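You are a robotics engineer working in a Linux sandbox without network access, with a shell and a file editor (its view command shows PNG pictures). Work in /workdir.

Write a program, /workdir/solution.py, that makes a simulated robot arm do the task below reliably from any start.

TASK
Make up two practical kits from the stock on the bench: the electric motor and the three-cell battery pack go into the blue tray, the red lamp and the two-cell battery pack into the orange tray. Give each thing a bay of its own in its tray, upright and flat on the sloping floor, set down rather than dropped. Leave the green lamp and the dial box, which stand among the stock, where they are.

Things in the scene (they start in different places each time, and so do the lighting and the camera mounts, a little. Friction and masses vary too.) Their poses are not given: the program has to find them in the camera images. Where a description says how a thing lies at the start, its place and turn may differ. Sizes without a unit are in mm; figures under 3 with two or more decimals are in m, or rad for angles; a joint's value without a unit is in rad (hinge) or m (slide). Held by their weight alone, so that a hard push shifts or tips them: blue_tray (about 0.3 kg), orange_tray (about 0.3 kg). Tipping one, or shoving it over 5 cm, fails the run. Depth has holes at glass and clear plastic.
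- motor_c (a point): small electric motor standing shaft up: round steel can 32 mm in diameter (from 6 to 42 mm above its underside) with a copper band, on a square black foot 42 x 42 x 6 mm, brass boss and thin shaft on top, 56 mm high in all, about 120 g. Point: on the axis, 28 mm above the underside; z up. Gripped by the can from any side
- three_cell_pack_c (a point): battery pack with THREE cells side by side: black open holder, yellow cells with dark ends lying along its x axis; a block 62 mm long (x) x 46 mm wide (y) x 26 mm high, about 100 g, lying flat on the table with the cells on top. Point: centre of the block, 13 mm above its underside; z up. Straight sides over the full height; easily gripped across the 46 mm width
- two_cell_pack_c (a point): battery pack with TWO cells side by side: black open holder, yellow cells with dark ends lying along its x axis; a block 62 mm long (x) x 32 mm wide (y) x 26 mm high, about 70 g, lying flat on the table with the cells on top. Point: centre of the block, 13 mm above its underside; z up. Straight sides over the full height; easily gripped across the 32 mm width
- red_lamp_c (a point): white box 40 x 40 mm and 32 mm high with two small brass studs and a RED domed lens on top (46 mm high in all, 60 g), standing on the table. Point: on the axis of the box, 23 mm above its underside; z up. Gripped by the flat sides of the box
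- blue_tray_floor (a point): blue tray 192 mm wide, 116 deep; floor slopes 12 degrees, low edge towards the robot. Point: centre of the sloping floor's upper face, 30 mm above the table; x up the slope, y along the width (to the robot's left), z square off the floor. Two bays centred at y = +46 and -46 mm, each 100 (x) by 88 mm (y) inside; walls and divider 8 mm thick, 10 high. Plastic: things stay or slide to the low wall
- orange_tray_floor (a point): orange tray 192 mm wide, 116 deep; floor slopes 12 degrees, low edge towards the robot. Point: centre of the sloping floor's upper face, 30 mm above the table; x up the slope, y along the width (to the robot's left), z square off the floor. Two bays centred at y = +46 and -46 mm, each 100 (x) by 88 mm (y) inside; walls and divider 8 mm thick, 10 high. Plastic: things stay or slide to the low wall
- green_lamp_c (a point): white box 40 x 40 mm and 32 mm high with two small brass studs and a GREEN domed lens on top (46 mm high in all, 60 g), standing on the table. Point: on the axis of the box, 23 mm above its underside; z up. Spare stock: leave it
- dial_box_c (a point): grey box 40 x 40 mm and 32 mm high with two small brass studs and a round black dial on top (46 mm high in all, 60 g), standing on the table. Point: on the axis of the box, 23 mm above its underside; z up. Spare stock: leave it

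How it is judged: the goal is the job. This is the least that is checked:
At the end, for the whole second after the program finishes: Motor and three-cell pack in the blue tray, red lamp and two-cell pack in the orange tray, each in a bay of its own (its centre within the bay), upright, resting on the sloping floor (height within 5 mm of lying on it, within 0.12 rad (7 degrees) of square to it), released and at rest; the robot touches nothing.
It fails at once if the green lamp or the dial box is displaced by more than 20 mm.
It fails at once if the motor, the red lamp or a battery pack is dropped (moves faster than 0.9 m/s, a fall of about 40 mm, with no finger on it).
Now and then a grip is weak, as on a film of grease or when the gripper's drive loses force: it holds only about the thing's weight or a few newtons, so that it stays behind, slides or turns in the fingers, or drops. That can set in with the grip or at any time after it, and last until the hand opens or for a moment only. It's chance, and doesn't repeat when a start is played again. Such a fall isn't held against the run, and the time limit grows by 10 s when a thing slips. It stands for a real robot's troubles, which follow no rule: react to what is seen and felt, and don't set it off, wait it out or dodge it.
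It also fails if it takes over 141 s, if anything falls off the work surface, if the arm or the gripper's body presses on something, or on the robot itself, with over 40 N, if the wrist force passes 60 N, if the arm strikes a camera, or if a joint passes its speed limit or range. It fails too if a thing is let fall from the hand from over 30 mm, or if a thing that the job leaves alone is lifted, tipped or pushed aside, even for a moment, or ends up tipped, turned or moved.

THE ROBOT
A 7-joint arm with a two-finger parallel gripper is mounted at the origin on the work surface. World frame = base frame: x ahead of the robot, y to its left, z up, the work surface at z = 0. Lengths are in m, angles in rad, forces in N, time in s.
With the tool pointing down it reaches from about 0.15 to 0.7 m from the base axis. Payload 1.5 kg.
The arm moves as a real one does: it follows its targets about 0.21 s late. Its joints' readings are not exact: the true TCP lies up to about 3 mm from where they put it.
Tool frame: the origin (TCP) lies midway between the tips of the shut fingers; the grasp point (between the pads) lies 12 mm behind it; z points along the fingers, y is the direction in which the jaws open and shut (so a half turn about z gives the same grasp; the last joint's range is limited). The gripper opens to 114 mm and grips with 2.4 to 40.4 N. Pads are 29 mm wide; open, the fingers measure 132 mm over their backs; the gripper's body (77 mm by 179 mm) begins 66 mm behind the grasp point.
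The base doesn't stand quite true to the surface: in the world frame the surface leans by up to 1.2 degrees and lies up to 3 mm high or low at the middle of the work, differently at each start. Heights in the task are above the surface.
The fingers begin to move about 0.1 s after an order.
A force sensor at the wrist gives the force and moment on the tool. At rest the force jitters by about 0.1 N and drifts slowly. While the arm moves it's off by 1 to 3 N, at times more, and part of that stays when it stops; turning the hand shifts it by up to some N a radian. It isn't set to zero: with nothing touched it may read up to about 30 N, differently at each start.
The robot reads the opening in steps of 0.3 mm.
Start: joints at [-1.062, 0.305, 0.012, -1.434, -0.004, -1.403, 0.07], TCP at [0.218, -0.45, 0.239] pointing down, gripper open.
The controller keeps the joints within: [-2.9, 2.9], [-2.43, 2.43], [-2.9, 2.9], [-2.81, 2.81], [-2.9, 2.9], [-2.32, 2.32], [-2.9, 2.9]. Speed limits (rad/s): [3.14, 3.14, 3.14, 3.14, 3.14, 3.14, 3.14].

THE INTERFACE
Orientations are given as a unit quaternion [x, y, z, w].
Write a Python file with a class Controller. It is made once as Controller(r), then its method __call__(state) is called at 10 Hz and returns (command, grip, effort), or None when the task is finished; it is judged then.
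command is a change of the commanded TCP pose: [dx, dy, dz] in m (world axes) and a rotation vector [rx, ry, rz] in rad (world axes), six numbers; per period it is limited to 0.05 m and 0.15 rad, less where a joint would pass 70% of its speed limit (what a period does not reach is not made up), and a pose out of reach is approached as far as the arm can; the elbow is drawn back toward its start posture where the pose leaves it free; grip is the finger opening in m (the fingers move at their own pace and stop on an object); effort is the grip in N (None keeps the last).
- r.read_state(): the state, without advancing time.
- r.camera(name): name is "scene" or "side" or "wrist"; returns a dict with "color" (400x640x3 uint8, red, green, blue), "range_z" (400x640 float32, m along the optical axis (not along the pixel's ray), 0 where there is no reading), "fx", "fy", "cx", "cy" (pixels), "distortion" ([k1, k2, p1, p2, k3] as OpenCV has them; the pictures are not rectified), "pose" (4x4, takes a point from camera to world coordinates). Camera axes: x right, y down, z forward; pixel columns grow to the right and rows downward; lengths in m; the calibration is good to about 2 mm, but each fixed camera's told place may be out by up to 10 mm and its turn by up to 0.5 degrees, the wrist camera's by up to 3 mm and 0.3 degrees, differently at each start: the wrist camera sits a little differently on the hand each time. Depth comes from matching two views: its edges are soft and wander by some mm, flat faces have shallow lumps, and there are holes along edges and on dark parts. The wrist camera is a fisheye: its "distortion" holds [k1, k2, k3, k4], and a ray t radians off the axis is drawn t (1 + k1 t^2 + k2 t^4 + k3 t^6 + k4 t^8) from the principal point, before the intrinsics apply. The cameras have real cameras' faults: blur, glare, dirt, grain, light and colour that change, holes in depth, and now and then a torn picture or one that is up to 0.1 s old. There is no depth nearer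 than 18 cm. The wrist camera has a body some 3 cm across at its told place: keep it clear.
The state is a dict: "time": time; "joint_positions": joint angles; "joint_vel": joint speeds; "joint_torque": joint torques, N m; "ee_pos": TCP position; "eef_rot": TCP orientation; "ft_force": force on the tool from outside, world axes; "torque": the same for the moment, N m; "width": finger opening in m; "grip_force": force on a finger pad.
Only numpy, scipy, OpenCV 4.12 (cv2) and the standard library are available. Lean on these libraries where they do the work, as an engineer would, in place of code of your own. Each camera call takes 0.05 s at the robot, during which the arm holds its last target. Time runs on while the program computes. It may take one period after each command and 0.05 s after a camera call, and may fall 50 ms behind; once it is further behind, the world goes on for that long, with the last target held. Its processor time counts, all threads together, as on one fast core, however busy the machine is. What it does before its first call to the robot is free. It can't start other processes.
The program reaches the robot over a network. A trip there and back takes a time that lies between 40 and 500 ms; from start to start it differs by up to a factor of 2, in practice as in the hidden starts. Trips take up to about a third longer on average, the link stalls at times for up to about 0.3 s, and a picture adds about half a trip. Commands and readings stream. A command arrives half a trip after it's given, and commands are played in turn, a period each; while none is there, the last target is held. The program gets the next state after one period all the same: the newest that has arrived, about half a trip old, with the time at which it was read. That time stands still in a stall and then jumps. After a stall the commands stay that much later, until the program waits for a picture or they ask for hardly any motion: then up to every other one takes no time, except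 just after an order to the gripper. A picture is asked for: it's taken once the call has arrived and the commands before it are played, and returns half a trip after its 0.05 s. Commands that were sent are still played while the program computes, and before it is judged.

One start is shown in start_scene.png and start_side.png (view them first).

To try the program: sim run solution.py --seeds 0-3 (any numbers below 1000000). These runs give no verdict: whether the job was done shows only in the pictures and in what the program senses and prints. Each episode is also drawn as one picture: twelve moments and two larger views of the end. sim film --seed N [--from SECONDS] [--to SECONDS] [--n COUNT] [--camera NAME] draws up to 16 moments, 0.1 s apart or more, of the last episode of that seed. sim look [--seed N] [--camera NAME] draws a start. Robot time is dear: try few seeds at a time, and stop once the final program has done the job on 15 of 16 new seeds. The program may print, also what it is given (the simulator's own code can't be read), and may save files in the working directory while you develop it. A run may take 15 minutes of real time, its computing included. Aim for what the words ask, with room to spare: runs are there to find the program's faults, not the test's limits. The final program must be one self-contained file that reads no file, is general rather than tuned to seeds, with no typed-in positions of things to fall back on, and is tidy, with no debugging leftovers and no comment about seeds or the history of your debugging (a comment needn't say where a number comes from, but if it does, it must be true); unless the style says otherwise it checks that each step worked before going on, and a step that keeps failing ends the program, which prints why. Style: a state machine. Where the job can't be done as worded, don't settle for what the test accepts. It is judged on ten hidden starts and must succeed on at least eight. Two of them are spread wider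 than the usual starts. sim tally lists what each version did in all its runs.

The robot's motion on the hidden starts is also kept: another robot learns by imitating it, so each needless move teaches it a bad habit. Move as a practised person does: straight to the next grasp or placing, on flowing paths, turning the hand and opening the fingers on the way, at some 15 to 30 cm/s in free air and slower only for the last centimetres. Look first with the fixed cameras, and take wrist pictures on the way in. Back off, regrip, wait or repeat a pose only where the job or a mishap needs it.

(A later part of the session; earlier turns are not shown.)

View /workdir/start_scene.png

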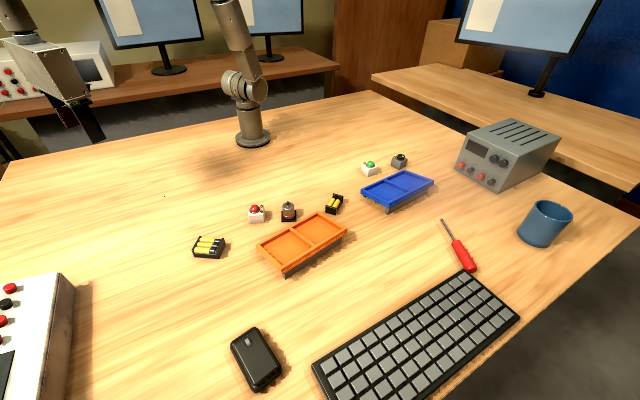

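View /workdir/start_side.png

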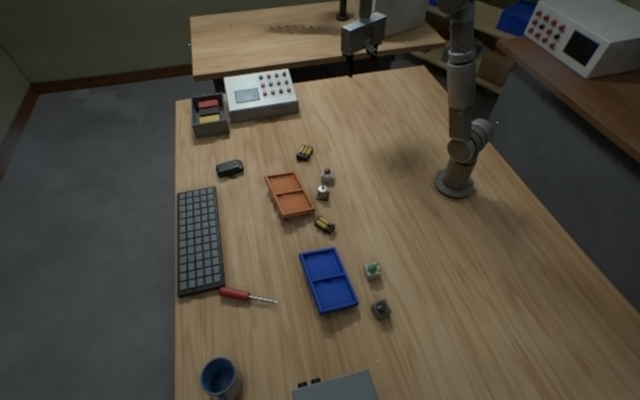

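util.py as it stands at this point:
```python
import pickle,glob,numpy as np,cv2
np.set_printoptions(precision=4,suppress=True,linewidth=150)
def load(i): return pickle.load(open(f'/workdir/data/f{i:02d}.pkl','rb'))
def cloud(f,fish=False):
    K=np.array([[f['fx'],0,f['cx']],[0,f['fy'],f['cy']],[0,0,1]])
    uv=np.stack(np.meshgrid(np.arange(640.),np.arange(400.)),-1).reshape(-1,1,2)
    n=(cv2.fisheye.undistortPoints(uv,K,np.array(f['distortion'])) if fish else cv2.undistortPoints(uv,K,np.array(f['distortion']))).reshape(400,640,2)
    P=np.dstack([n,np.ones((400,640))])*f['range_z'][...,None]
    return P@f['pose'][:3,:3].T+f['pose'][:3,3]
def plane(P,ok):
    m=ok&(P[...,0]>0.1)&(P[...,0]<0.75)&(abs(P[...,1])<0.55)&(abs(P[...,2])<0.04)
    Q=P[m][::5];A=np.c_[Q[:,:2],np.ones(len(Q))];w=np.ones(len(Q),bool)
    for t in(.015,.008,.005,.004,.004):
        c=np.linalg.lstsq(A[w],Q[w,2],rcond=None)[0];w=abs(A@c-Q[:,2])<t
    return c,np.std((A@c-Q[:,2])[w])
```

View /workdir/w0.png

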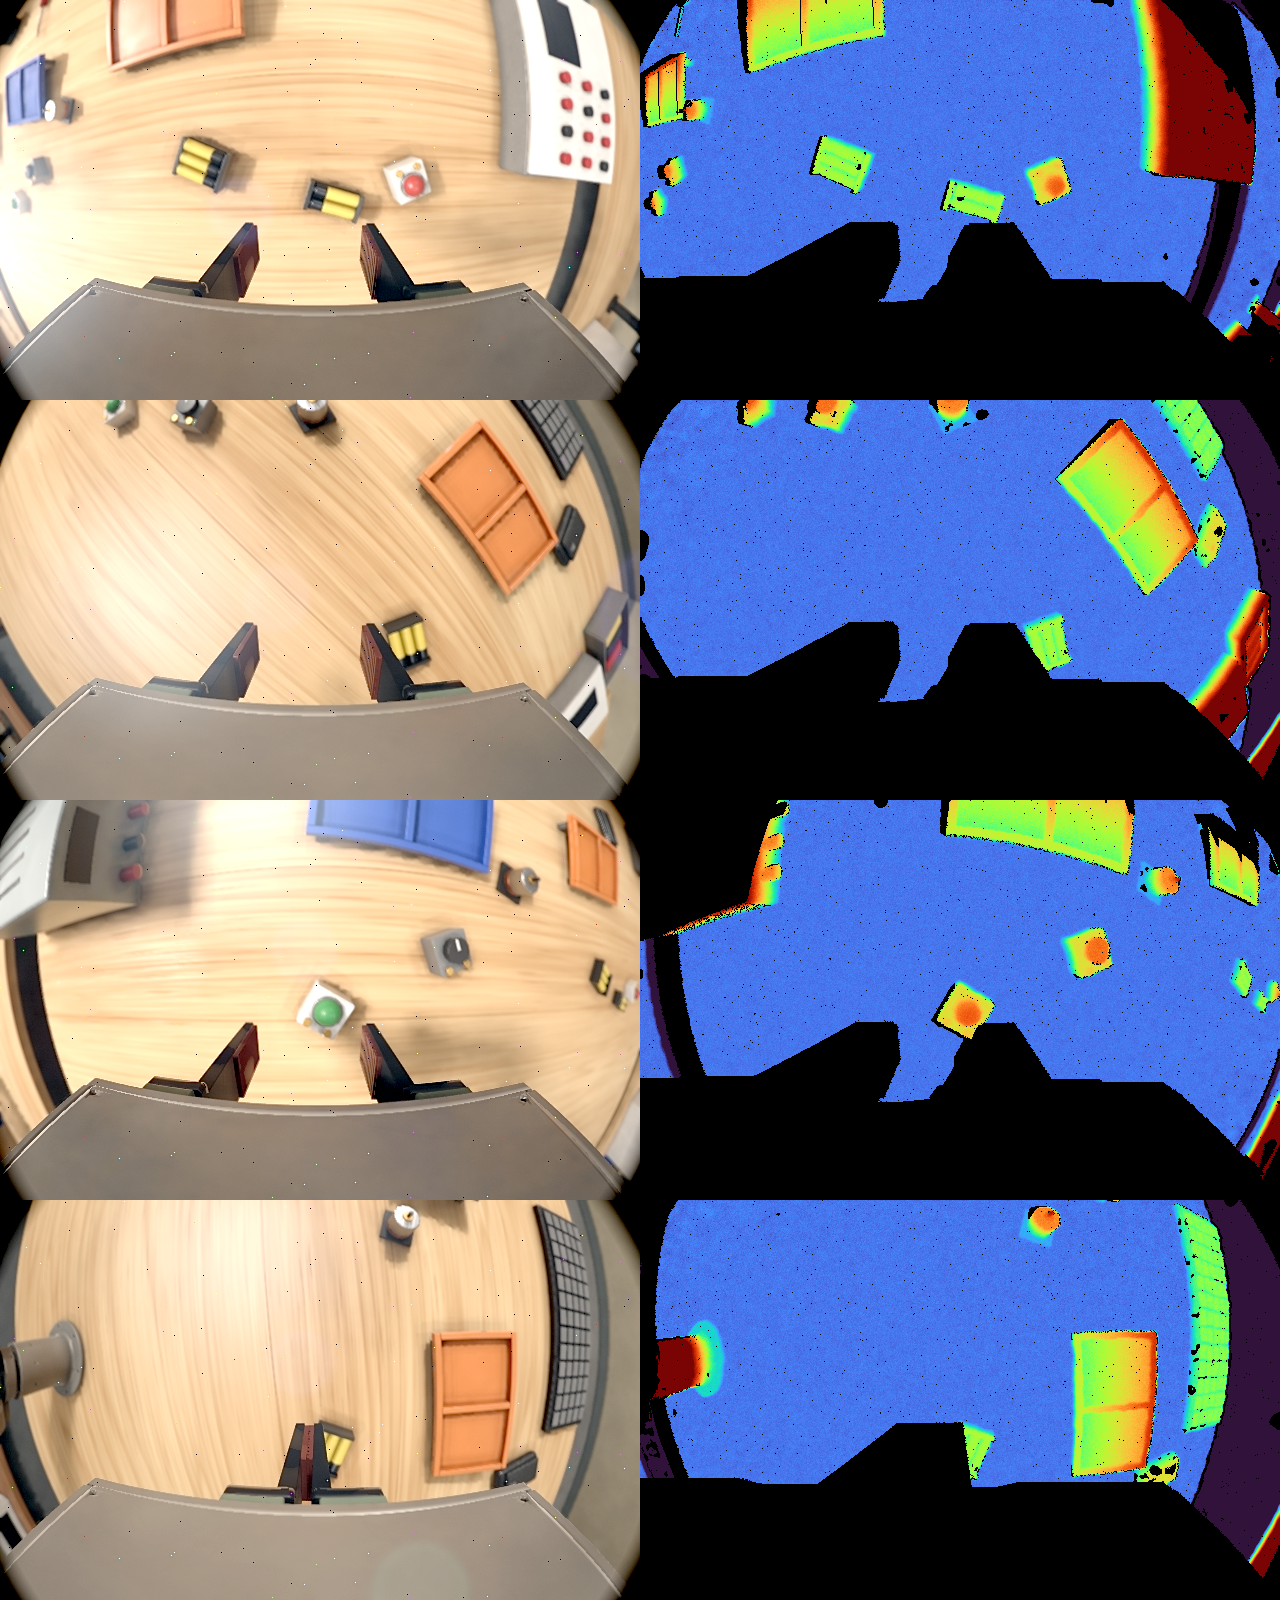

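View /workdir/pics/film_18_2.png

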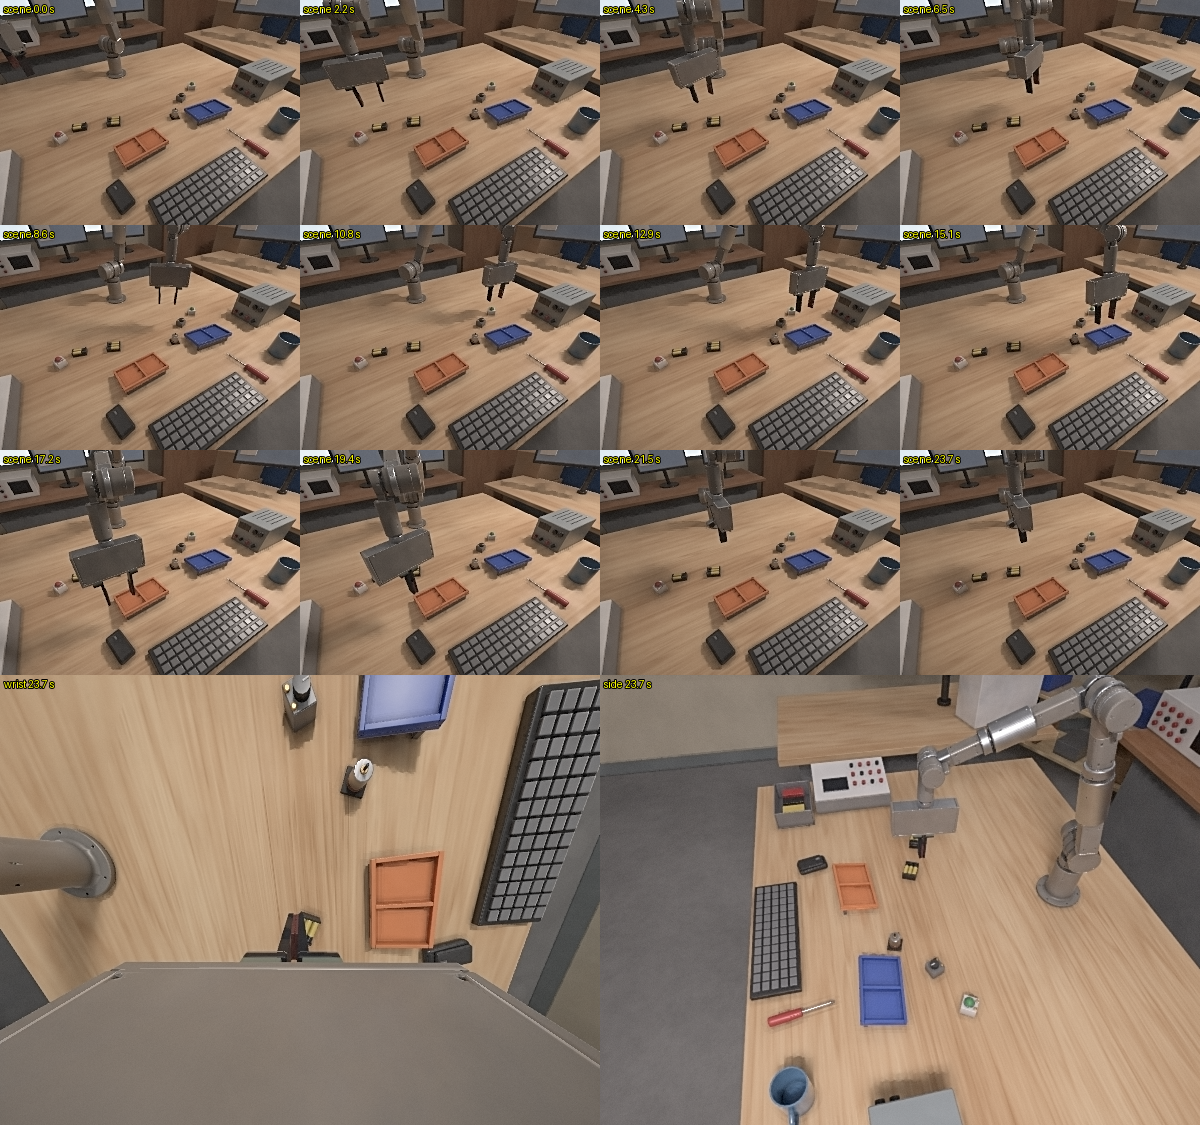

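```bash
cd /workdir; cat > ident.py <<'E'
from util import *
from scipy.spatial.transform import Rotation as R
from scipy.optimize import least_squares
import itertools
log,fr=pickle.load(open(sorted(glob.glob('sv/*'))[0],'rb'))
Q=np.array([l[0]['joint_positions'] for l in log]);P=np.array([l[0]['ee_pos'] for l in log]);Rr=R.from_quat([l[0]['eef_rot'] for l in log])
best=[]
for s in itertools.product([1,-1],repeat=5):
    sg=[1,1,*s];r=R.identity(len(Q));Rs=[]
    for k,a in enumerate('zyzyzyz'): r=r*R.from_euler(a,sg[k]*Q[:,k]);Rs.append(r)
    d=r.inv()*Rr;best.append((np.mean((d*d.mean().inv()).magnitude()),sg,d.mean().as_rotvec(),Rs))
e,sg,d,Rs=min(best,key=lambda b:b[0]);print(e,sg,d)
A=np.concatenate([np.tile(np.eye(3)[:,2:],(len(Q),1,1))]+[Rs[k].as_matrix()[:,:,[0,2]] for k in(2,4,6)],2).reshape(-1,7)
x,res=np.linalg.lstsq(A,P.ravel(),rcond=None)[:2];print(x,np.sqrt(res/len(A)))
T=np.array([l[0]['time'] for l in log]);C=np.array([l[1] for l in log])
# lag over one uninterrupted move
m=(T>14.3)&(T<17.5);t=T[m];c=C[m,1];p=P[m,1]
tt=np.arange(t[0]-1,t[-1],.005)
def f(x):
    u=np.interp(tt-x[0],t,c,left=c[0]);y=u.copy()
    for i in range(1,len(u)):y[i]=y[i-1]+(u[i]-y[i-1])*.005/x[1]
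    return np.interp(t,tt,y)+x[2]-p
o=least_squares(f,[.2,.1,0]);print(o.x,np.std(o.fun))
# profiles
n,f,tag,st=[x for x in fr if x[2]=='still'][0];n,g,tag,st=[x for x in fr if x[2]=='still'][3];n,k,tag,st=[x for x in fr if x[2]=='still'][6]
out=[]
for f,(u,v) in[(f,(202,165)),(f,(335,200)),(f,(408,180)),(g,(447,152)),(g,(518,82)),(k,(402,40))]:
    X=cloud(f,1);c,s=plane(X,f['range_z']>0);h=X[...,2]-X[...,:2]@c[:2]-c[2];sl=np.s_[v-40:v+40,u-40:u+40]
    a=cv2.resize(((f['color'][sl][...,::-1]/255)**.6*255).astype('uint8'),None,fx=4,fy=4)
    b=cv2.resize(cv2.applyColorMap(np.clip(h[sl]/.06*255,0,255).astype('uint8'),cv2.COLORMAP_TURBO)*(f['range_z'][sl]>0)[...,None].astype('uint8'),None,fx=4,fy=4,interpolation=0)
    Y=X[sl][(f['range_z'][sl]>0)];H=h[sl][f['range_z'][sl]>0];ce=np.median(Y[H>np.percentile(H,99)-.008],0)
    pl=np.zeros((320,320,3),'uint8')
    for z in range(0,70,10):pl[310-z*5]=60;pl[:,min(z*5,319)]=60
    for y,hh in zip(Y,H):
        r=np.linalg.norm((y-ce)[:2])
        if r<.06 and -.002<hh<.06:cv2.circle(pl,(int(r*5000),int(310-hh*5000)),1,(255,255,255))
    out.append(np.vstack([a,b,pl]))
cv2.imwrite('m.png',np.hstack(out))
E
python3 ident.py
```

View /workdir/m.png

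```text
2.1860339640907478e-16 [1, 1, 1, -1, 1, -1, 1] [-0.      0.      3.1416]
[ 0.0484 -0.0158  0.502  -0.0178  0.3641 -0.0007  0.2501] [0.019]
[0.3672 0.0238 0.0007] 0.0009013037450771015
```

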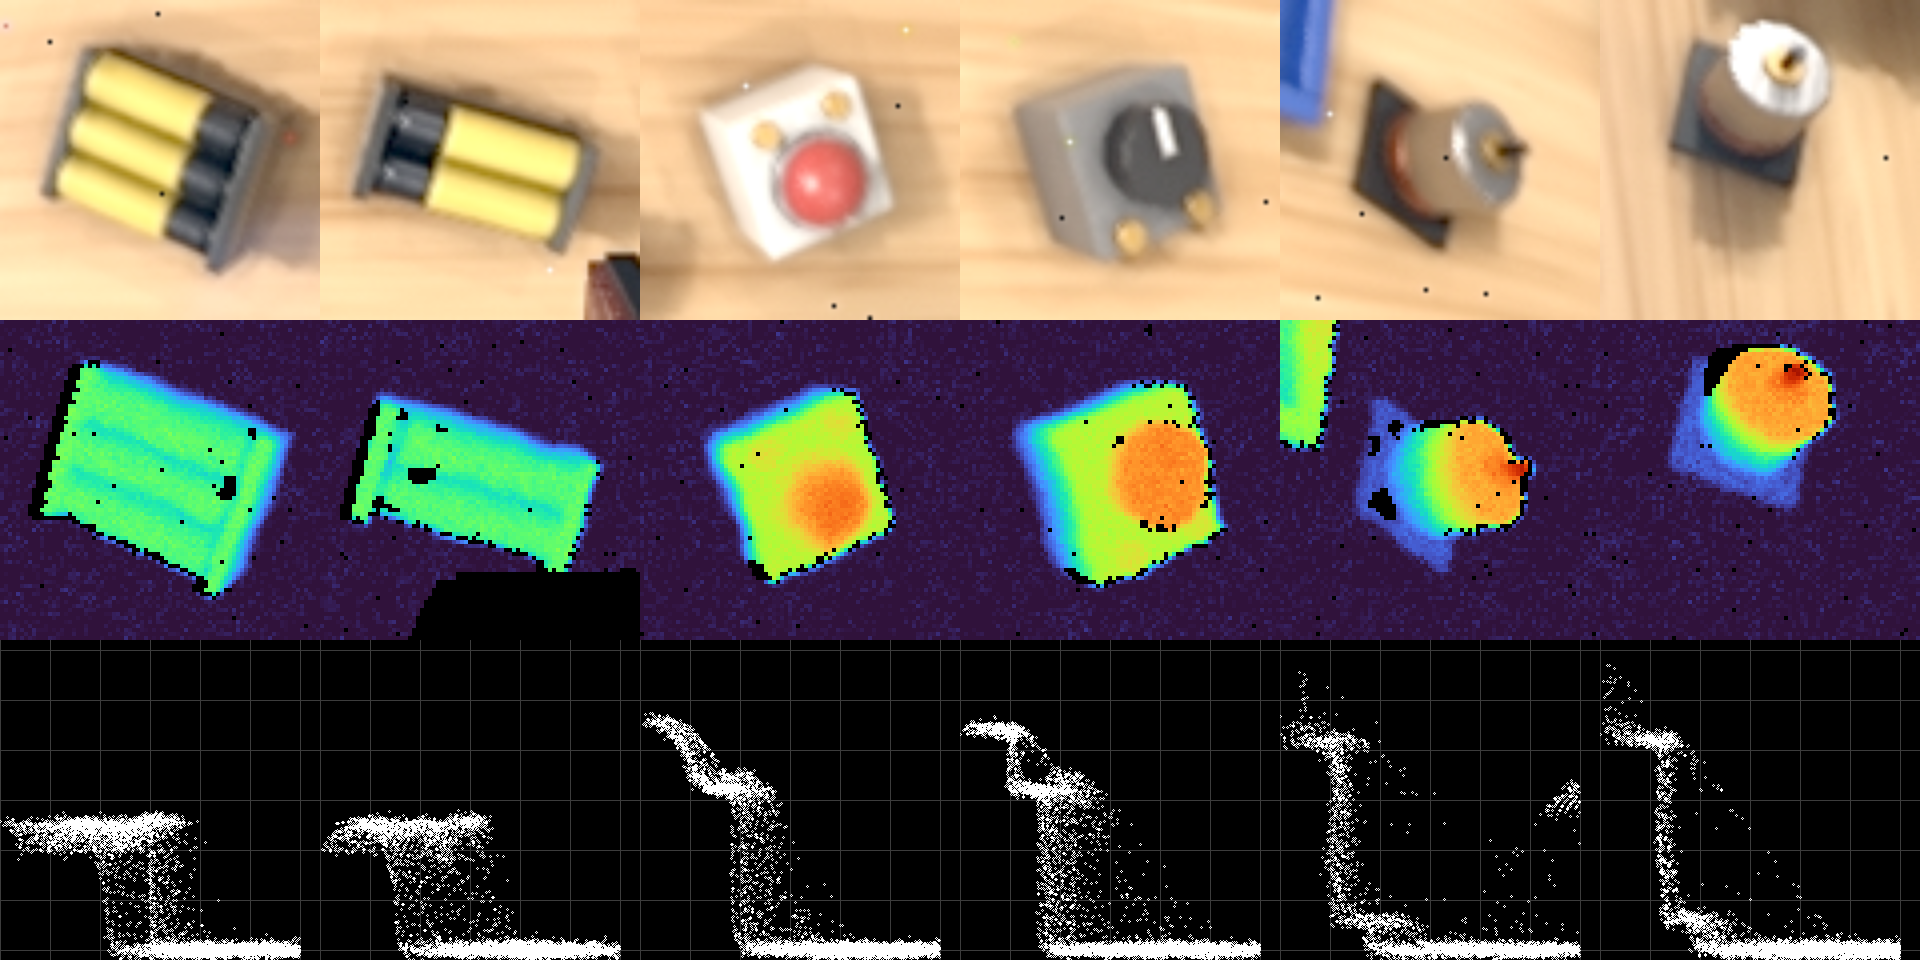

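```bash
cd /workdir; cat > p1.py <<'E'
"""Make up two kits: put four parts from the bench into the bays of two sloping trays.

The fixed cameras give the layout, wrist pictures on the way in give the exact poses, and a
state machine (class Controller) picks, carries, sets down and checks one part after another.
Poses are 4x4 matrices in the bench frame: the robot's frame levelled onto the work surface.
"""
import itertools

import cv2
import numpy as np
from scipy.ndimage import map_coordinates
from scipy.optimize import least_squares, linear_sum_assignment
from scipy.spatial.transform import Rotation, Slerp

cv2.setNumThreads(1)

UP = np.array([0.0, 0.0, 1.0])
SLOPE = np.radians(12)
BENCH_MIN, BENCH_MAX = np.array([0.10, -0.70]), np.array([0.90, 0.70])   # area that is searched
CELL = 0.004                                                             # of the height map


# ---------------------------------------------------------------- geometry

def pose(position=(0, 0, 0), rotvec=(0, 0, 0)):
    T = np.eye(4)
    T[:3, :3] = cv2.Rodrigues(np.array(rotvec, float))[0]
    T[:3, 3] = position
    return T


def apply(T, points):
    return points @ T[:3, :3].T + T[:3, 3]


def local(T, points):
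    return (points - T[:3, 3]) @ T[:3, :3]


def moved(T, shift, rotvec=(0, 0, 0)):
    """T shifted, and turned about its own origin, along the axes of the outer frame."""
    out = pose(T[:3, 3] + shift, rotvec)
    out[:3, :3] = out[:3, :3] @ T[:3, :3]
    return out


def turn_between(A, B):
    return Rotation.from_matrix(B[:3, :3] @ A[:3, :3].T).as_rotvec()


def angle(a, b):
    return np.arccos(np.clip(a @ b, -1, 1))


def apart(a, b):
    """Horizontal distance."""
    return np.hypot(a[..., 0] - b[..., 0], a[..., 1] - b[..., 1])


def thin(points, count):
    return points[np.linspace(0, len(points) - 1, min(count, len(points))).astype(int)]


def signed_distance(excess):
    return np.linalg.norm(np.maximum(excess, 0), axis=-1) + np.minimum(excess.max(-1), 0)


def box(p, centre, size):
    return signed_distance(np.abs(p - centre) - np.array(size) / 2)


def cylinder(p, centre, radius, height):
    q = p - centre
    return signed_distance(np.stack([np.hypot(q[..., 0], q[..., 1]) - radius,
                                     np.abs(q[..., 2]) - height / 2], -1))


class Shape:
    """A solid as a grid of signed distances. `solids` and `size` are in mm, about the centre."""

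    def __init__(self, solids, size, step=1.5, margin=24):
        self.size = np.array(size) / 1000
        axes = [np.arange(-s / 2 - margin, s / 2 + margin + step, step) for s in size]
        grid = np.stack(np.meshgrid(*axes, indexing="ij"), -1)
        self.field = np.min(solids(grid), axis=0) / 1000
        self.origin, self.step = grid[0, 0, 0] / 1000, step / 1000
        skin = grid[np.abs(self.field) < self.step / 2] / 1000
        self.skin = skin[np.unique(np.round(skin / 0.006), axis=0, return_index=True)[1]]

    def distance(self, T, points):
        index = (local(T, points) - self.origin) / self.step
        return map_coordinates(self.field, index.T, order=1, mode="nearest")


def tray_solids(p):
    walls = [box(p, (x, 0, 5), (8, 192, 10)) for x in (-54, 54)]
    walls += [box(p, (0, y, 5), (116, 8, 10)) for y in (-92, 0, 92)]
    return walls + [box(p, (0, 0, -4), (116, 192, 8))]


TRAY = Shape(tray_solids, (116, 192, 20), step=2)
MOTOR = Shape(lambda p: [cylinder(p, (0, 0, -25), 23, 6), cylinder(p, (0, 0, -4), 16, 36),
                         cylinder(p, (0, 0, 16), 5, 4), cylinder(p, (0, 0, 21), 2, 14)], (42, 42, 56))
PACK3 = Shape(lambda p: [box(p, (0, 0, -0.5), (62, 46, 25))], (62, 46, 26))
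PACK2 = Shape(lambda p: [box(p, (0, 0, -0.5), (62, 32, 25))], (62, 32, 26))
KNOB_BOX = Shape(lambda p: [box(p, (0, 0, -7), (40, 40, 32)), cylinder(p, (4, 0, 13), 12, 8),
                            np.linalg.norm(p - (4, 0, 10), axis=-1) - 13], (40, 40, 46))

# name: shape, tray it belongs in
STOCK = {"motor": (MOTOR, "blue tray"), "three-cell pack": (PACK3, "blue tray"),
         "red lamp": (KNOB_BOX, "orange tray"), "two-cell pack": (PACK2, "orange tray"),
         "green lamp": (KNOB_BOX, None), "dial box": (KNOB_BOX, None)}


class Thing:
    def __init__(self, name, shape, T):
        self.name, self.shape, self.T = name, shape, T

    @property
    def centre(self):
        return self.T[:3, 3]

    def skin(self):
        return apply(self.T, self.shape.skin)

    def covers(self, points, margin):
        return self.shape.distance(self.T, points) < margin


# ---------------------------------------------------------------- perception

class Cloud:
    """The points of one picture, levelled onto the work surface as that picture shows it."""

    rays = {}

    def __init__(self, name, frame):
        stride = 2 if name == "wrist" else 1
        self.noise = 0.0015 if name == "wrist" else 0.003
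        depth = frame["range_z"][::stride, ::stride]
        good = depth > 0
        step = cv2.dilate(depth, None) - cv2.erode(np.where(good, depth, np.float32(9)), None)
        good &= step < 9 * stride * depth / frame["fx"]         # drops the smear behind edges
        if name not in self.rays:
            self.rays[name] = self.ray_table(frame, name == "wrist")[::stride, ::stride]
        points = apply(frame["pose"], self.rays[name][good] * depth[good, None])
        keep = ((points[:, :2] > BENCH_MIN) & (points[:, :2] < BENCH_MAX)).all(1) & (points[:, 2] > -0.05)
        points = points[keep]
        self.rgb = cv2.medianBlur(frame["color"], 3)[::stride, ::stride][good][keep] + 8.0
        self.plane = self.fit_plane(points, frame["pose"][:3, 3], 0.3 if name == "wrist" else 9)
        level = bench_frame(self.plane)
        self.points, self.eye = local(level, points), local(level, frame["pose"][:3, 3])

    @staticmethod
    def ray_table(frame, fisheye):
        K = np.array([[frame["fx"], 0, frame["cx"]], [0, frame["fy"], frame["cy"]], [0, 0, 1]])
        rows, cols = frame["range_z"].shape
        uv = np.dstack(np.meshgrid(np.arange(0, cols, 2) + 0.5, np.arange(0, rows, 2) + 0.5))
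        undistort = cv2.fisheye.undistortPoints if fisheye else cv2.undistortPoints
        xy = undistort(uv.reshape(-1, 1, 2), K, np.array(frame["distortion"], float))
        xy = cv2.resize(xy.reshape(uv.shape), (cols, rows))
        return np.dstack([xy, np.ones((rows, cols))])

    @staticmethod
    def fit_plane(points, eye, reach):
        """(a, b, c) of z = a x + b y + c."""
        p = thin(points[(np.abs(points[:, 2]) < 0.04) & (apart(points, eye) < reach)], 3000)
        if len(p) < 300:
            raise BadPicture
        A = np.c_[p[:, :2], np.ones(len(p))]
        plane = np.array([0, 0, np.median(p[:, 2])])
        for band in (0.015, 0.008, 0.005, 0.004, 0.003):
            inside = np.abs(A @ plane - p[:, 2]) < band
            plane = np.linalg.lstsq(A[inside], p[inside, 2], rcond=None)[0]
        return plane


class BadPicture(Exception):
    """The picture does not show the work surface."""


def bench_frame(plane):
    return pose((0, 0, plane[2]), (plane[1], -plane[0], 0))


class Patch:
    """What some pictures show around one place: surface points, and points in empty space."""

    def __init__(self, clouds, centre, radius, others=()):
        self.noise = clouds[0].noise
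        self.views, empty = [], []
        for cloud in clouds:
            near = np.flatnonzero(apart(cloud.points, centre) < radius + 0.06)
            p, rgb = cloud.points[near], cloud.rgb[near]
            table = p[:, 2] < 2 * self.noise
            if table.sum() < 10:
                continue
            mine = (p[:, 2] > 0.009) & (p[:, 2] < 0.11) & (apart(p, centre) < radius)
            for other in others:
                if apart(other.centre, centre) < radius + 0.12:
                    mine[mine] = ~other.covers(p[mine], 2.5 * self.noise)
            tint = np.log(rgb[mine] / np.median(rgb[table], axis=0))    # colour against the wood's
            self.views.append((p[mine], tint))
            for height in (0.012, 0.020, 0.028, 0.038):
                q = p[p[:, 2] < height - 3 * self.noise]
                q = q + (cloud.eye - q) * ((height - q[:, 2]) / (cloud.eye[2] - q[:, 2]))[:, None]
                empty.append(q[apart(q, centre) < radius])
        solid = np.vstack([np.zeros((0, 3))] + [p for p, _ in self.views])
        self.count = len(solid)
        self.solid = thin(solid, 400)
        self.empty = thin(np.vstack([np.zeros((0, 3))] + empty), 900)
        self.points = np.vstack([self.solid, self.empty])

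    def residuals(self, shape, T):
        d = shape.distance(T, self.points) / self.noise
        d[len(self.solid):] = np.minimum(d[len(self.solid):] + 0.3, 0)
        return d

    def misfit(self, shape, T):
        return np.log1p(self.residuals(shape, T) ** 2).sum() / len(self.solid)

    def fit(self, shape, starts, free=(0, 1, 5), tries=1):
        """Best (misfit, pose) from the likeliest starts; `free` indexes x, y, z, rx, ry, rz."""
        def vary(x, T):
            step = np.zeros(6)
            step[list(free)] = x
            return moved(T, step[:3] * 0.002, step[3:] * 0.002 / shape.size.max() * 2)

        results = []
        for T in sorted(starts, key=lambda T: self.misfit(shape, T))[:tries]:
            x = least_squares(lambda x: self.residuals(shape, vary(x - 1, T)), np.ones(len(free)),
                              loss="cauchy", diff_step=0.05, ftol=2e-3, max_nfev=15).x
            results.append(vary(x - 1, T))
        return min(((self.misfit(shape, T), T) for T in results), key=lambda r: r[0])

    def fit_upright(self, shape, tries=1):
        top = self.solid[self.solid[:, 2] >= np.percentile(self.solid[:, 2], 40)]
        centre = (*np.median(top[:, :2], axis=0), shape.size[2] / 2)
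        span = {MOTOR: 0.1, KNOB_BOX: 2 * np.pi}.get(shape, np.pi)
        return self.fit(shape, [pose(centre, yaw * UP) for yaw in np.arange(0, span, np.pi / 8)], tries=tries)
E
cat > p2.py <<'E'


def height_map(clouds):
    """Mean height in each cell of the bench, gaps filled from the neighbours."""
    p = np.vstack([c.points for c in clouds])
    shape = np.round((BENCH_MAX - BENCH_MIN) / CELL).astype(int)
    cells = np.ravel_multi_index(((p[:, :2] - BENCH_MIN) / CELL).astype(int).T, shape, mode="clip")
    total, count = (cv2.GaussianBlur(np.bincount(cells, w, shape.prod()).reshape(shape).astype(np.float32),
                                     (0, 0), 1.0) for w in (np.clip(p[:, 2], 0, 0.08), None))
    return total / (count + 1e-3)


def cell_centres(shape):
    return np.stack(np.indices(shape), -1) * CELL + CELL / 2


def tray_pose(xy, yaw):
    return pose((*xy, 0.030), yaw * UP) @ pose(rotvec=(0, -SLOPE, 0))


def fit_tray(cloud, T, others=()):
    patch = Patch([cloud], T[:3, 3], 0.125, others)
    if patch.count < 150:
        return np.inf, T
    return patch.fit(TRAY, [T], free=(0, 1, 2, 5))


def find_trays(clouds):
    """Match a tray's ramp to the height map. Also shifts the clouds into agreement."""
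    heights = height_map(clouds)
    offsets = cell_centres((48, 60)) - np.array([24, 30]) * CELL
    yaws = np.arange(-0.7, 0.71, 0.1)
    costs = []
    for yaw in yaws:
        x, y = np.moveaxis(offsets @ pose(rotvec=yaw * UP)[:2, :2], -1, 0)
        ramp = np.where((np.abs(x) < 0.059) & (np.abs(y) < 0.098), 0.033 + x * np.tan(SLOPE), 0)
        costs.append(cv2.matchTemplate(heights, ramp.astype(np.float32), cv2.TM_SQDIFF))
    costs = np.array(costs)
    places = BENCH_MIN + cell_centres(costs.shape[1:]) + (np.array([24, 30]) - 0.5) * CELL
    fits = []
    for _ in range(2):
        k, i, j = np.unravel_index(costs.argmin(), costs.shape)
        costs[:, apart(places, places[i, j]) < 0.12] = np.inf
        fits.append([fit_tray(cloud, tray_pose(places[i, j], yaws[k]))[1] for cloud in clouds])
    centres = np.array(fits)[..., :2, 3]
    for cloud, shift in zip(clouds, (centres.mean(1, keepdims=True) - centres).mean(0)):
        cloud.points[:, :2] += shift
        cloud.eye[:2] += shift
    poses = [tray_pose(c.mean(0), np.mean([np.arctan2(-T[0, 1], T[1, 1]) for T in f])) for c, f in zip(centres, fits)]

    def blueness(T):
        rgb = np.vstack([c.rgb[apart(c.points, T[:3, 3]) < 0.05] for c in clouds])
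        return np.median(rgb[:, 2] / rgb[:, 0])

    return {name: Thing(name, TRAY, T) for name, T in zip(("orange tray", "blue tray"), sorted(poses, key=blueness))}


def find_bumps(clouds, trays):
    """Places where something of a part's size stands on the bench."""
    heights = height_map(clouds)
    places = BENCH_MIN + cell_centres(heights.shape)
    for tray in trays:
        q = (places - tray.centre[:2]) @ tray.T[:2, :2]
        heights[(np.abs(q[..., 0]) < 0.064) & (np.abs(q[..., 1]) < 0.104)] = 0
    tall = cv2.dilate((heights > 0.07).astype(np.uint8), np.ones((9, 9)))
    heights = np.minimum(heights, 0.03)
    bump = cv2.GaussianBlur(heights, (0, 0), 3.5) - cv2.GaussianBlur(heights, (0, 0), 10)
    peaks = (bump == cv2.dilate(bump, np.ones((11, 11)))) & (bump > 0.005) & (tall == 0)
    return places[peaks][np.argsort(-bump[peaks])][:14]
E
cat > t1.py <<'E'
from util import *
import time
exec(open('p1.py').read()+open('p2.py').read())
ims=[]
for i in range(16):
    d=load(i);t0=time.process_time()
    cl=[Cloud(n,f) for n,f in d['frames'][:2]];t1=time.process_time()
    tr=find_trays(cl);t2=time.process_time();B=find_bumps(cl,tr.values());t3=time.process_time()
    H=height_map(cl);im=cv2.resize(cv2.applyColorMap((H/.08*255).astype('uint8'),cv2.COLORMAP_TURBO),None,fx=1.4,fy=1.4)
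    px=lambda p:tuple(((p[:2]-BENCH_MIN)/CELL*1.4)[::-1].astype(int))
    for t in tr.values():
        cv2.polylines(im,[np.array([px(apply(t.T,np.array([a*.058,b*.096,0]))) for a,b in((1,1),(1,-1),(-1,-1),(-1,1))])],True,(255,0,0) if 'blue' in t.name else (255,255,255))
    for k,b in enumerate(B):
        cv2.putText(im,str(k),tuple(np.array(px(b))+[8,-8]),0,.45,(255,255,255))
        p=Patch(cl,b,.045,tr.values())
        if p.count<20: continue
        r=[p.fit_upright(s)[0] for s in(MOTOR,PACK3,PACK2,KNOB_BOX)]
        if i<4: print(i,k,b,p.count,np.round(r,2))
    print('t',np.diff([t0,t1,t2,t3,time.process_time()]),len(B))
    ims.append(im)
cv2.imwrite('m.png',np.vstack([np.hstack(ims[k:k+4]) for k in range(0,16,4)]))
E
OMP_NUM_THREADS=1 OPENBLAS_NUM_THREADS=1 python3 t1.py
```

View /workdir/m.png

```text
0 0 [ 0.77  -0.266] 1883 [2.34 1.55 1.88 1.35]
0 1 [ 0.434 -0.37 ] 411 [0.71 1.8  1.64 0.6 ]
0 2 [ 0.434 -0.174] 326 [0.94 1.53 1.53 0.37]
0 3 [ 0.482 -0.27 ] 410 [0.68 1.59 1.62 0.34]
0 4 [0.51  0.366] 215 [0.3  2.8  2.41 0.91]
0 5 [0.394 0.186] 469 [1.95 0.36 0.41 1.5 ]
0 6 [ 0.506 -0.014] 374 [1.94 0.59 0.43 1.52]
0 7 [ 0.782 -0.514] 240 [2.24 2.76 2.77 2.33]
0 8 [0.838 0.43 ] 962 [2.81 3.43 3.14 3.03]
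0 9 [0.898 0.434] 913 [2.88 3.44 3.4  3.39]
0 10 [ 0.862 -0.174] 1862 [2.21 0.67 1.02 1.63]
0 11 [0.842 0.226] 752 [2.35 1.07 1.19 1.92]
0 12 [0.866 0.166] 1268 [2.47 0.83 1.17 1.84]
0 13 [ 0.858 -0.062] 1725 [2.69 0.92 1.26 1.99]
t [0.2575 0.1974 0.0231 1.6093] 14
1 0 [ 0.426 -0.038] 305 [0.8  1.63 1.55 0.49]
1 1 [ 0.778 -0.258] 1652 [2.17 1.51 1.76 1.18]
1 2 [0.438 0.282] 395 [0.86 1.87 1.9  0.46]
1 3 [ 0.602 -0.282] 474 [0.77 1.8  1.8  0.41]
1 4 [ 0.45  -0.246] 289 [0.32 2.51 2.14 0.76]
1 5 [0.406 0.394] 611 [2.07 0.41 0.69 1.45]
1 6 [0.482 0.182] 398 [1.7  0.73 0.37 1.43]
1 7 [ 0.794 -0.51 ] 272 [2.64 3.14 3.   2.66]
1 8 [0.85  0.422] 1393 [2.93 3.59 3.43 3.17]
1 9 [0.898 0.438] 1073 [2.8  3.62 3.5  3.34]
1 10 [0.826 0.258] 611 [2.06 0.91 0.7  1.66]
1 11 [0.862 0.17 ] 1309 [2.43 0.79 1.24 1.8 ]
1 12 [ 0.858 -0.174] 1953 [2.38 0.83 1.23 1.72]
1 13 [0.858 0.062] 1643 [2.71 0.92 1.31 2.03]
t [0.1885 0.2379 0.0246 1.5824] 14
2 0 [ 0.762 -0.286] 1567 [2.29 1.57 1.82 1.28]
2 1 [0.474 0.374] 390 [0.88 1.96 1.98 0.41]
2 2 [ 0.558 -0.362] 513 [0.65 1.77 1.75 0.38]
2 3 [0.41  0.198] 338 [0.96 1.65 1.68 0.49]
2 5 [ 0.578 -0.01 ] 506 [2.07 0.32 0.68 1.39]
2 6 [ 0.402 -0.226] 207 [0.32 1.99 2.01 0.96]
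2 7 [ 0.414 -0.09 ] 310 [1.76 0.6  0.47 1.44]
2 8 [ 0.798 -0.51 ] 252 [2.47 2.83 2.84 2.45]
2 9 [0.846 0.426] 1183 [2.9  3.49 3.38 3.14]
2 10 [0.898 0.434] 1036 [2.82 3.68 3.52 3.25]
2 11 [ 0.866 -0.174] 1649 [2.25 0.67 1.03 1.61]
2 12 [0.838 0.246] 571 [1.98 0.89 0.58 1.6 ]
2 13 [0.866 0.166] 1227 [2.44 0.75 1.15 1.81]
t [0.1878 0.272  0.0243 1.7231] 14
3 0 [ 0.474 -0.222] 402 [0.77 1.59 1.62 0.47]
3 1 [ 0.814 -0.29 ] 1429 [1.82 1.64 1.84 0.83]
3 2 [ 0.466 -0.354] 448 [0.67 1.78 1.65 0.35]
3 3 [0.398 0.334] 333 [0.93 1.64 1.6  0.27]
3 4 [ 0.49 -0.03] 529 [1.88 0.35 0.39 1.32]
3 5 [0.502 0.29 ] 229 [0.33 2.61 2.39 0.85]
3 7 [0.702 0.386] 513 [2.29 0.89 0.79 1.8 ]
3 8 [0.506 0.142] 355 [1.81 0.76 0.46 1.47]
3 9 [ 0.798 -0.514] 254 [2.64 2.97 2.99 2.68]
3 10 [0.842 0.426] 1268 [2.89 3.5  3.39 3.07]
3 11 [0.898 0.442] 987 [2.82 3.65 3.56 3.3 ]
3 12 [0.866 0.17 ] 1326 [2.38 0.85 1.24 1.8 ]
3 13 [ 0.862 -0.174] 1733 [2.21 0.71 0.95 1.66]
t [0.1876 0.2151 0.0219 1.3391] 14
t [0.1852 0.2038 0.0204 1.36  ] 13
t [0.2123 0.2276 0.0271 1.3587] 14
t [0.1629 0.2393 0.0233 1.3077] 14
t [0.1639 0.1962 0.0211 1.4564] 14
t [0.1878 0.2719 0.022  1.503 ] 14
t [0.1855 0.226  0.0215 1.4084] 14
t [0.1696 0.2256 0.0217 1.4615] 14
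t [0.1911 0.2174 0.0222 1.5171] 13
t [0.1856 0.2122 0.0207 1.6326] 14
t [0.1666 0.2467 0.0216 1.5964] 14
t [0.189  0.1955 0.0227 1.6691] 14
t [0.19   0.254  0.0224 1.6257] 14
```

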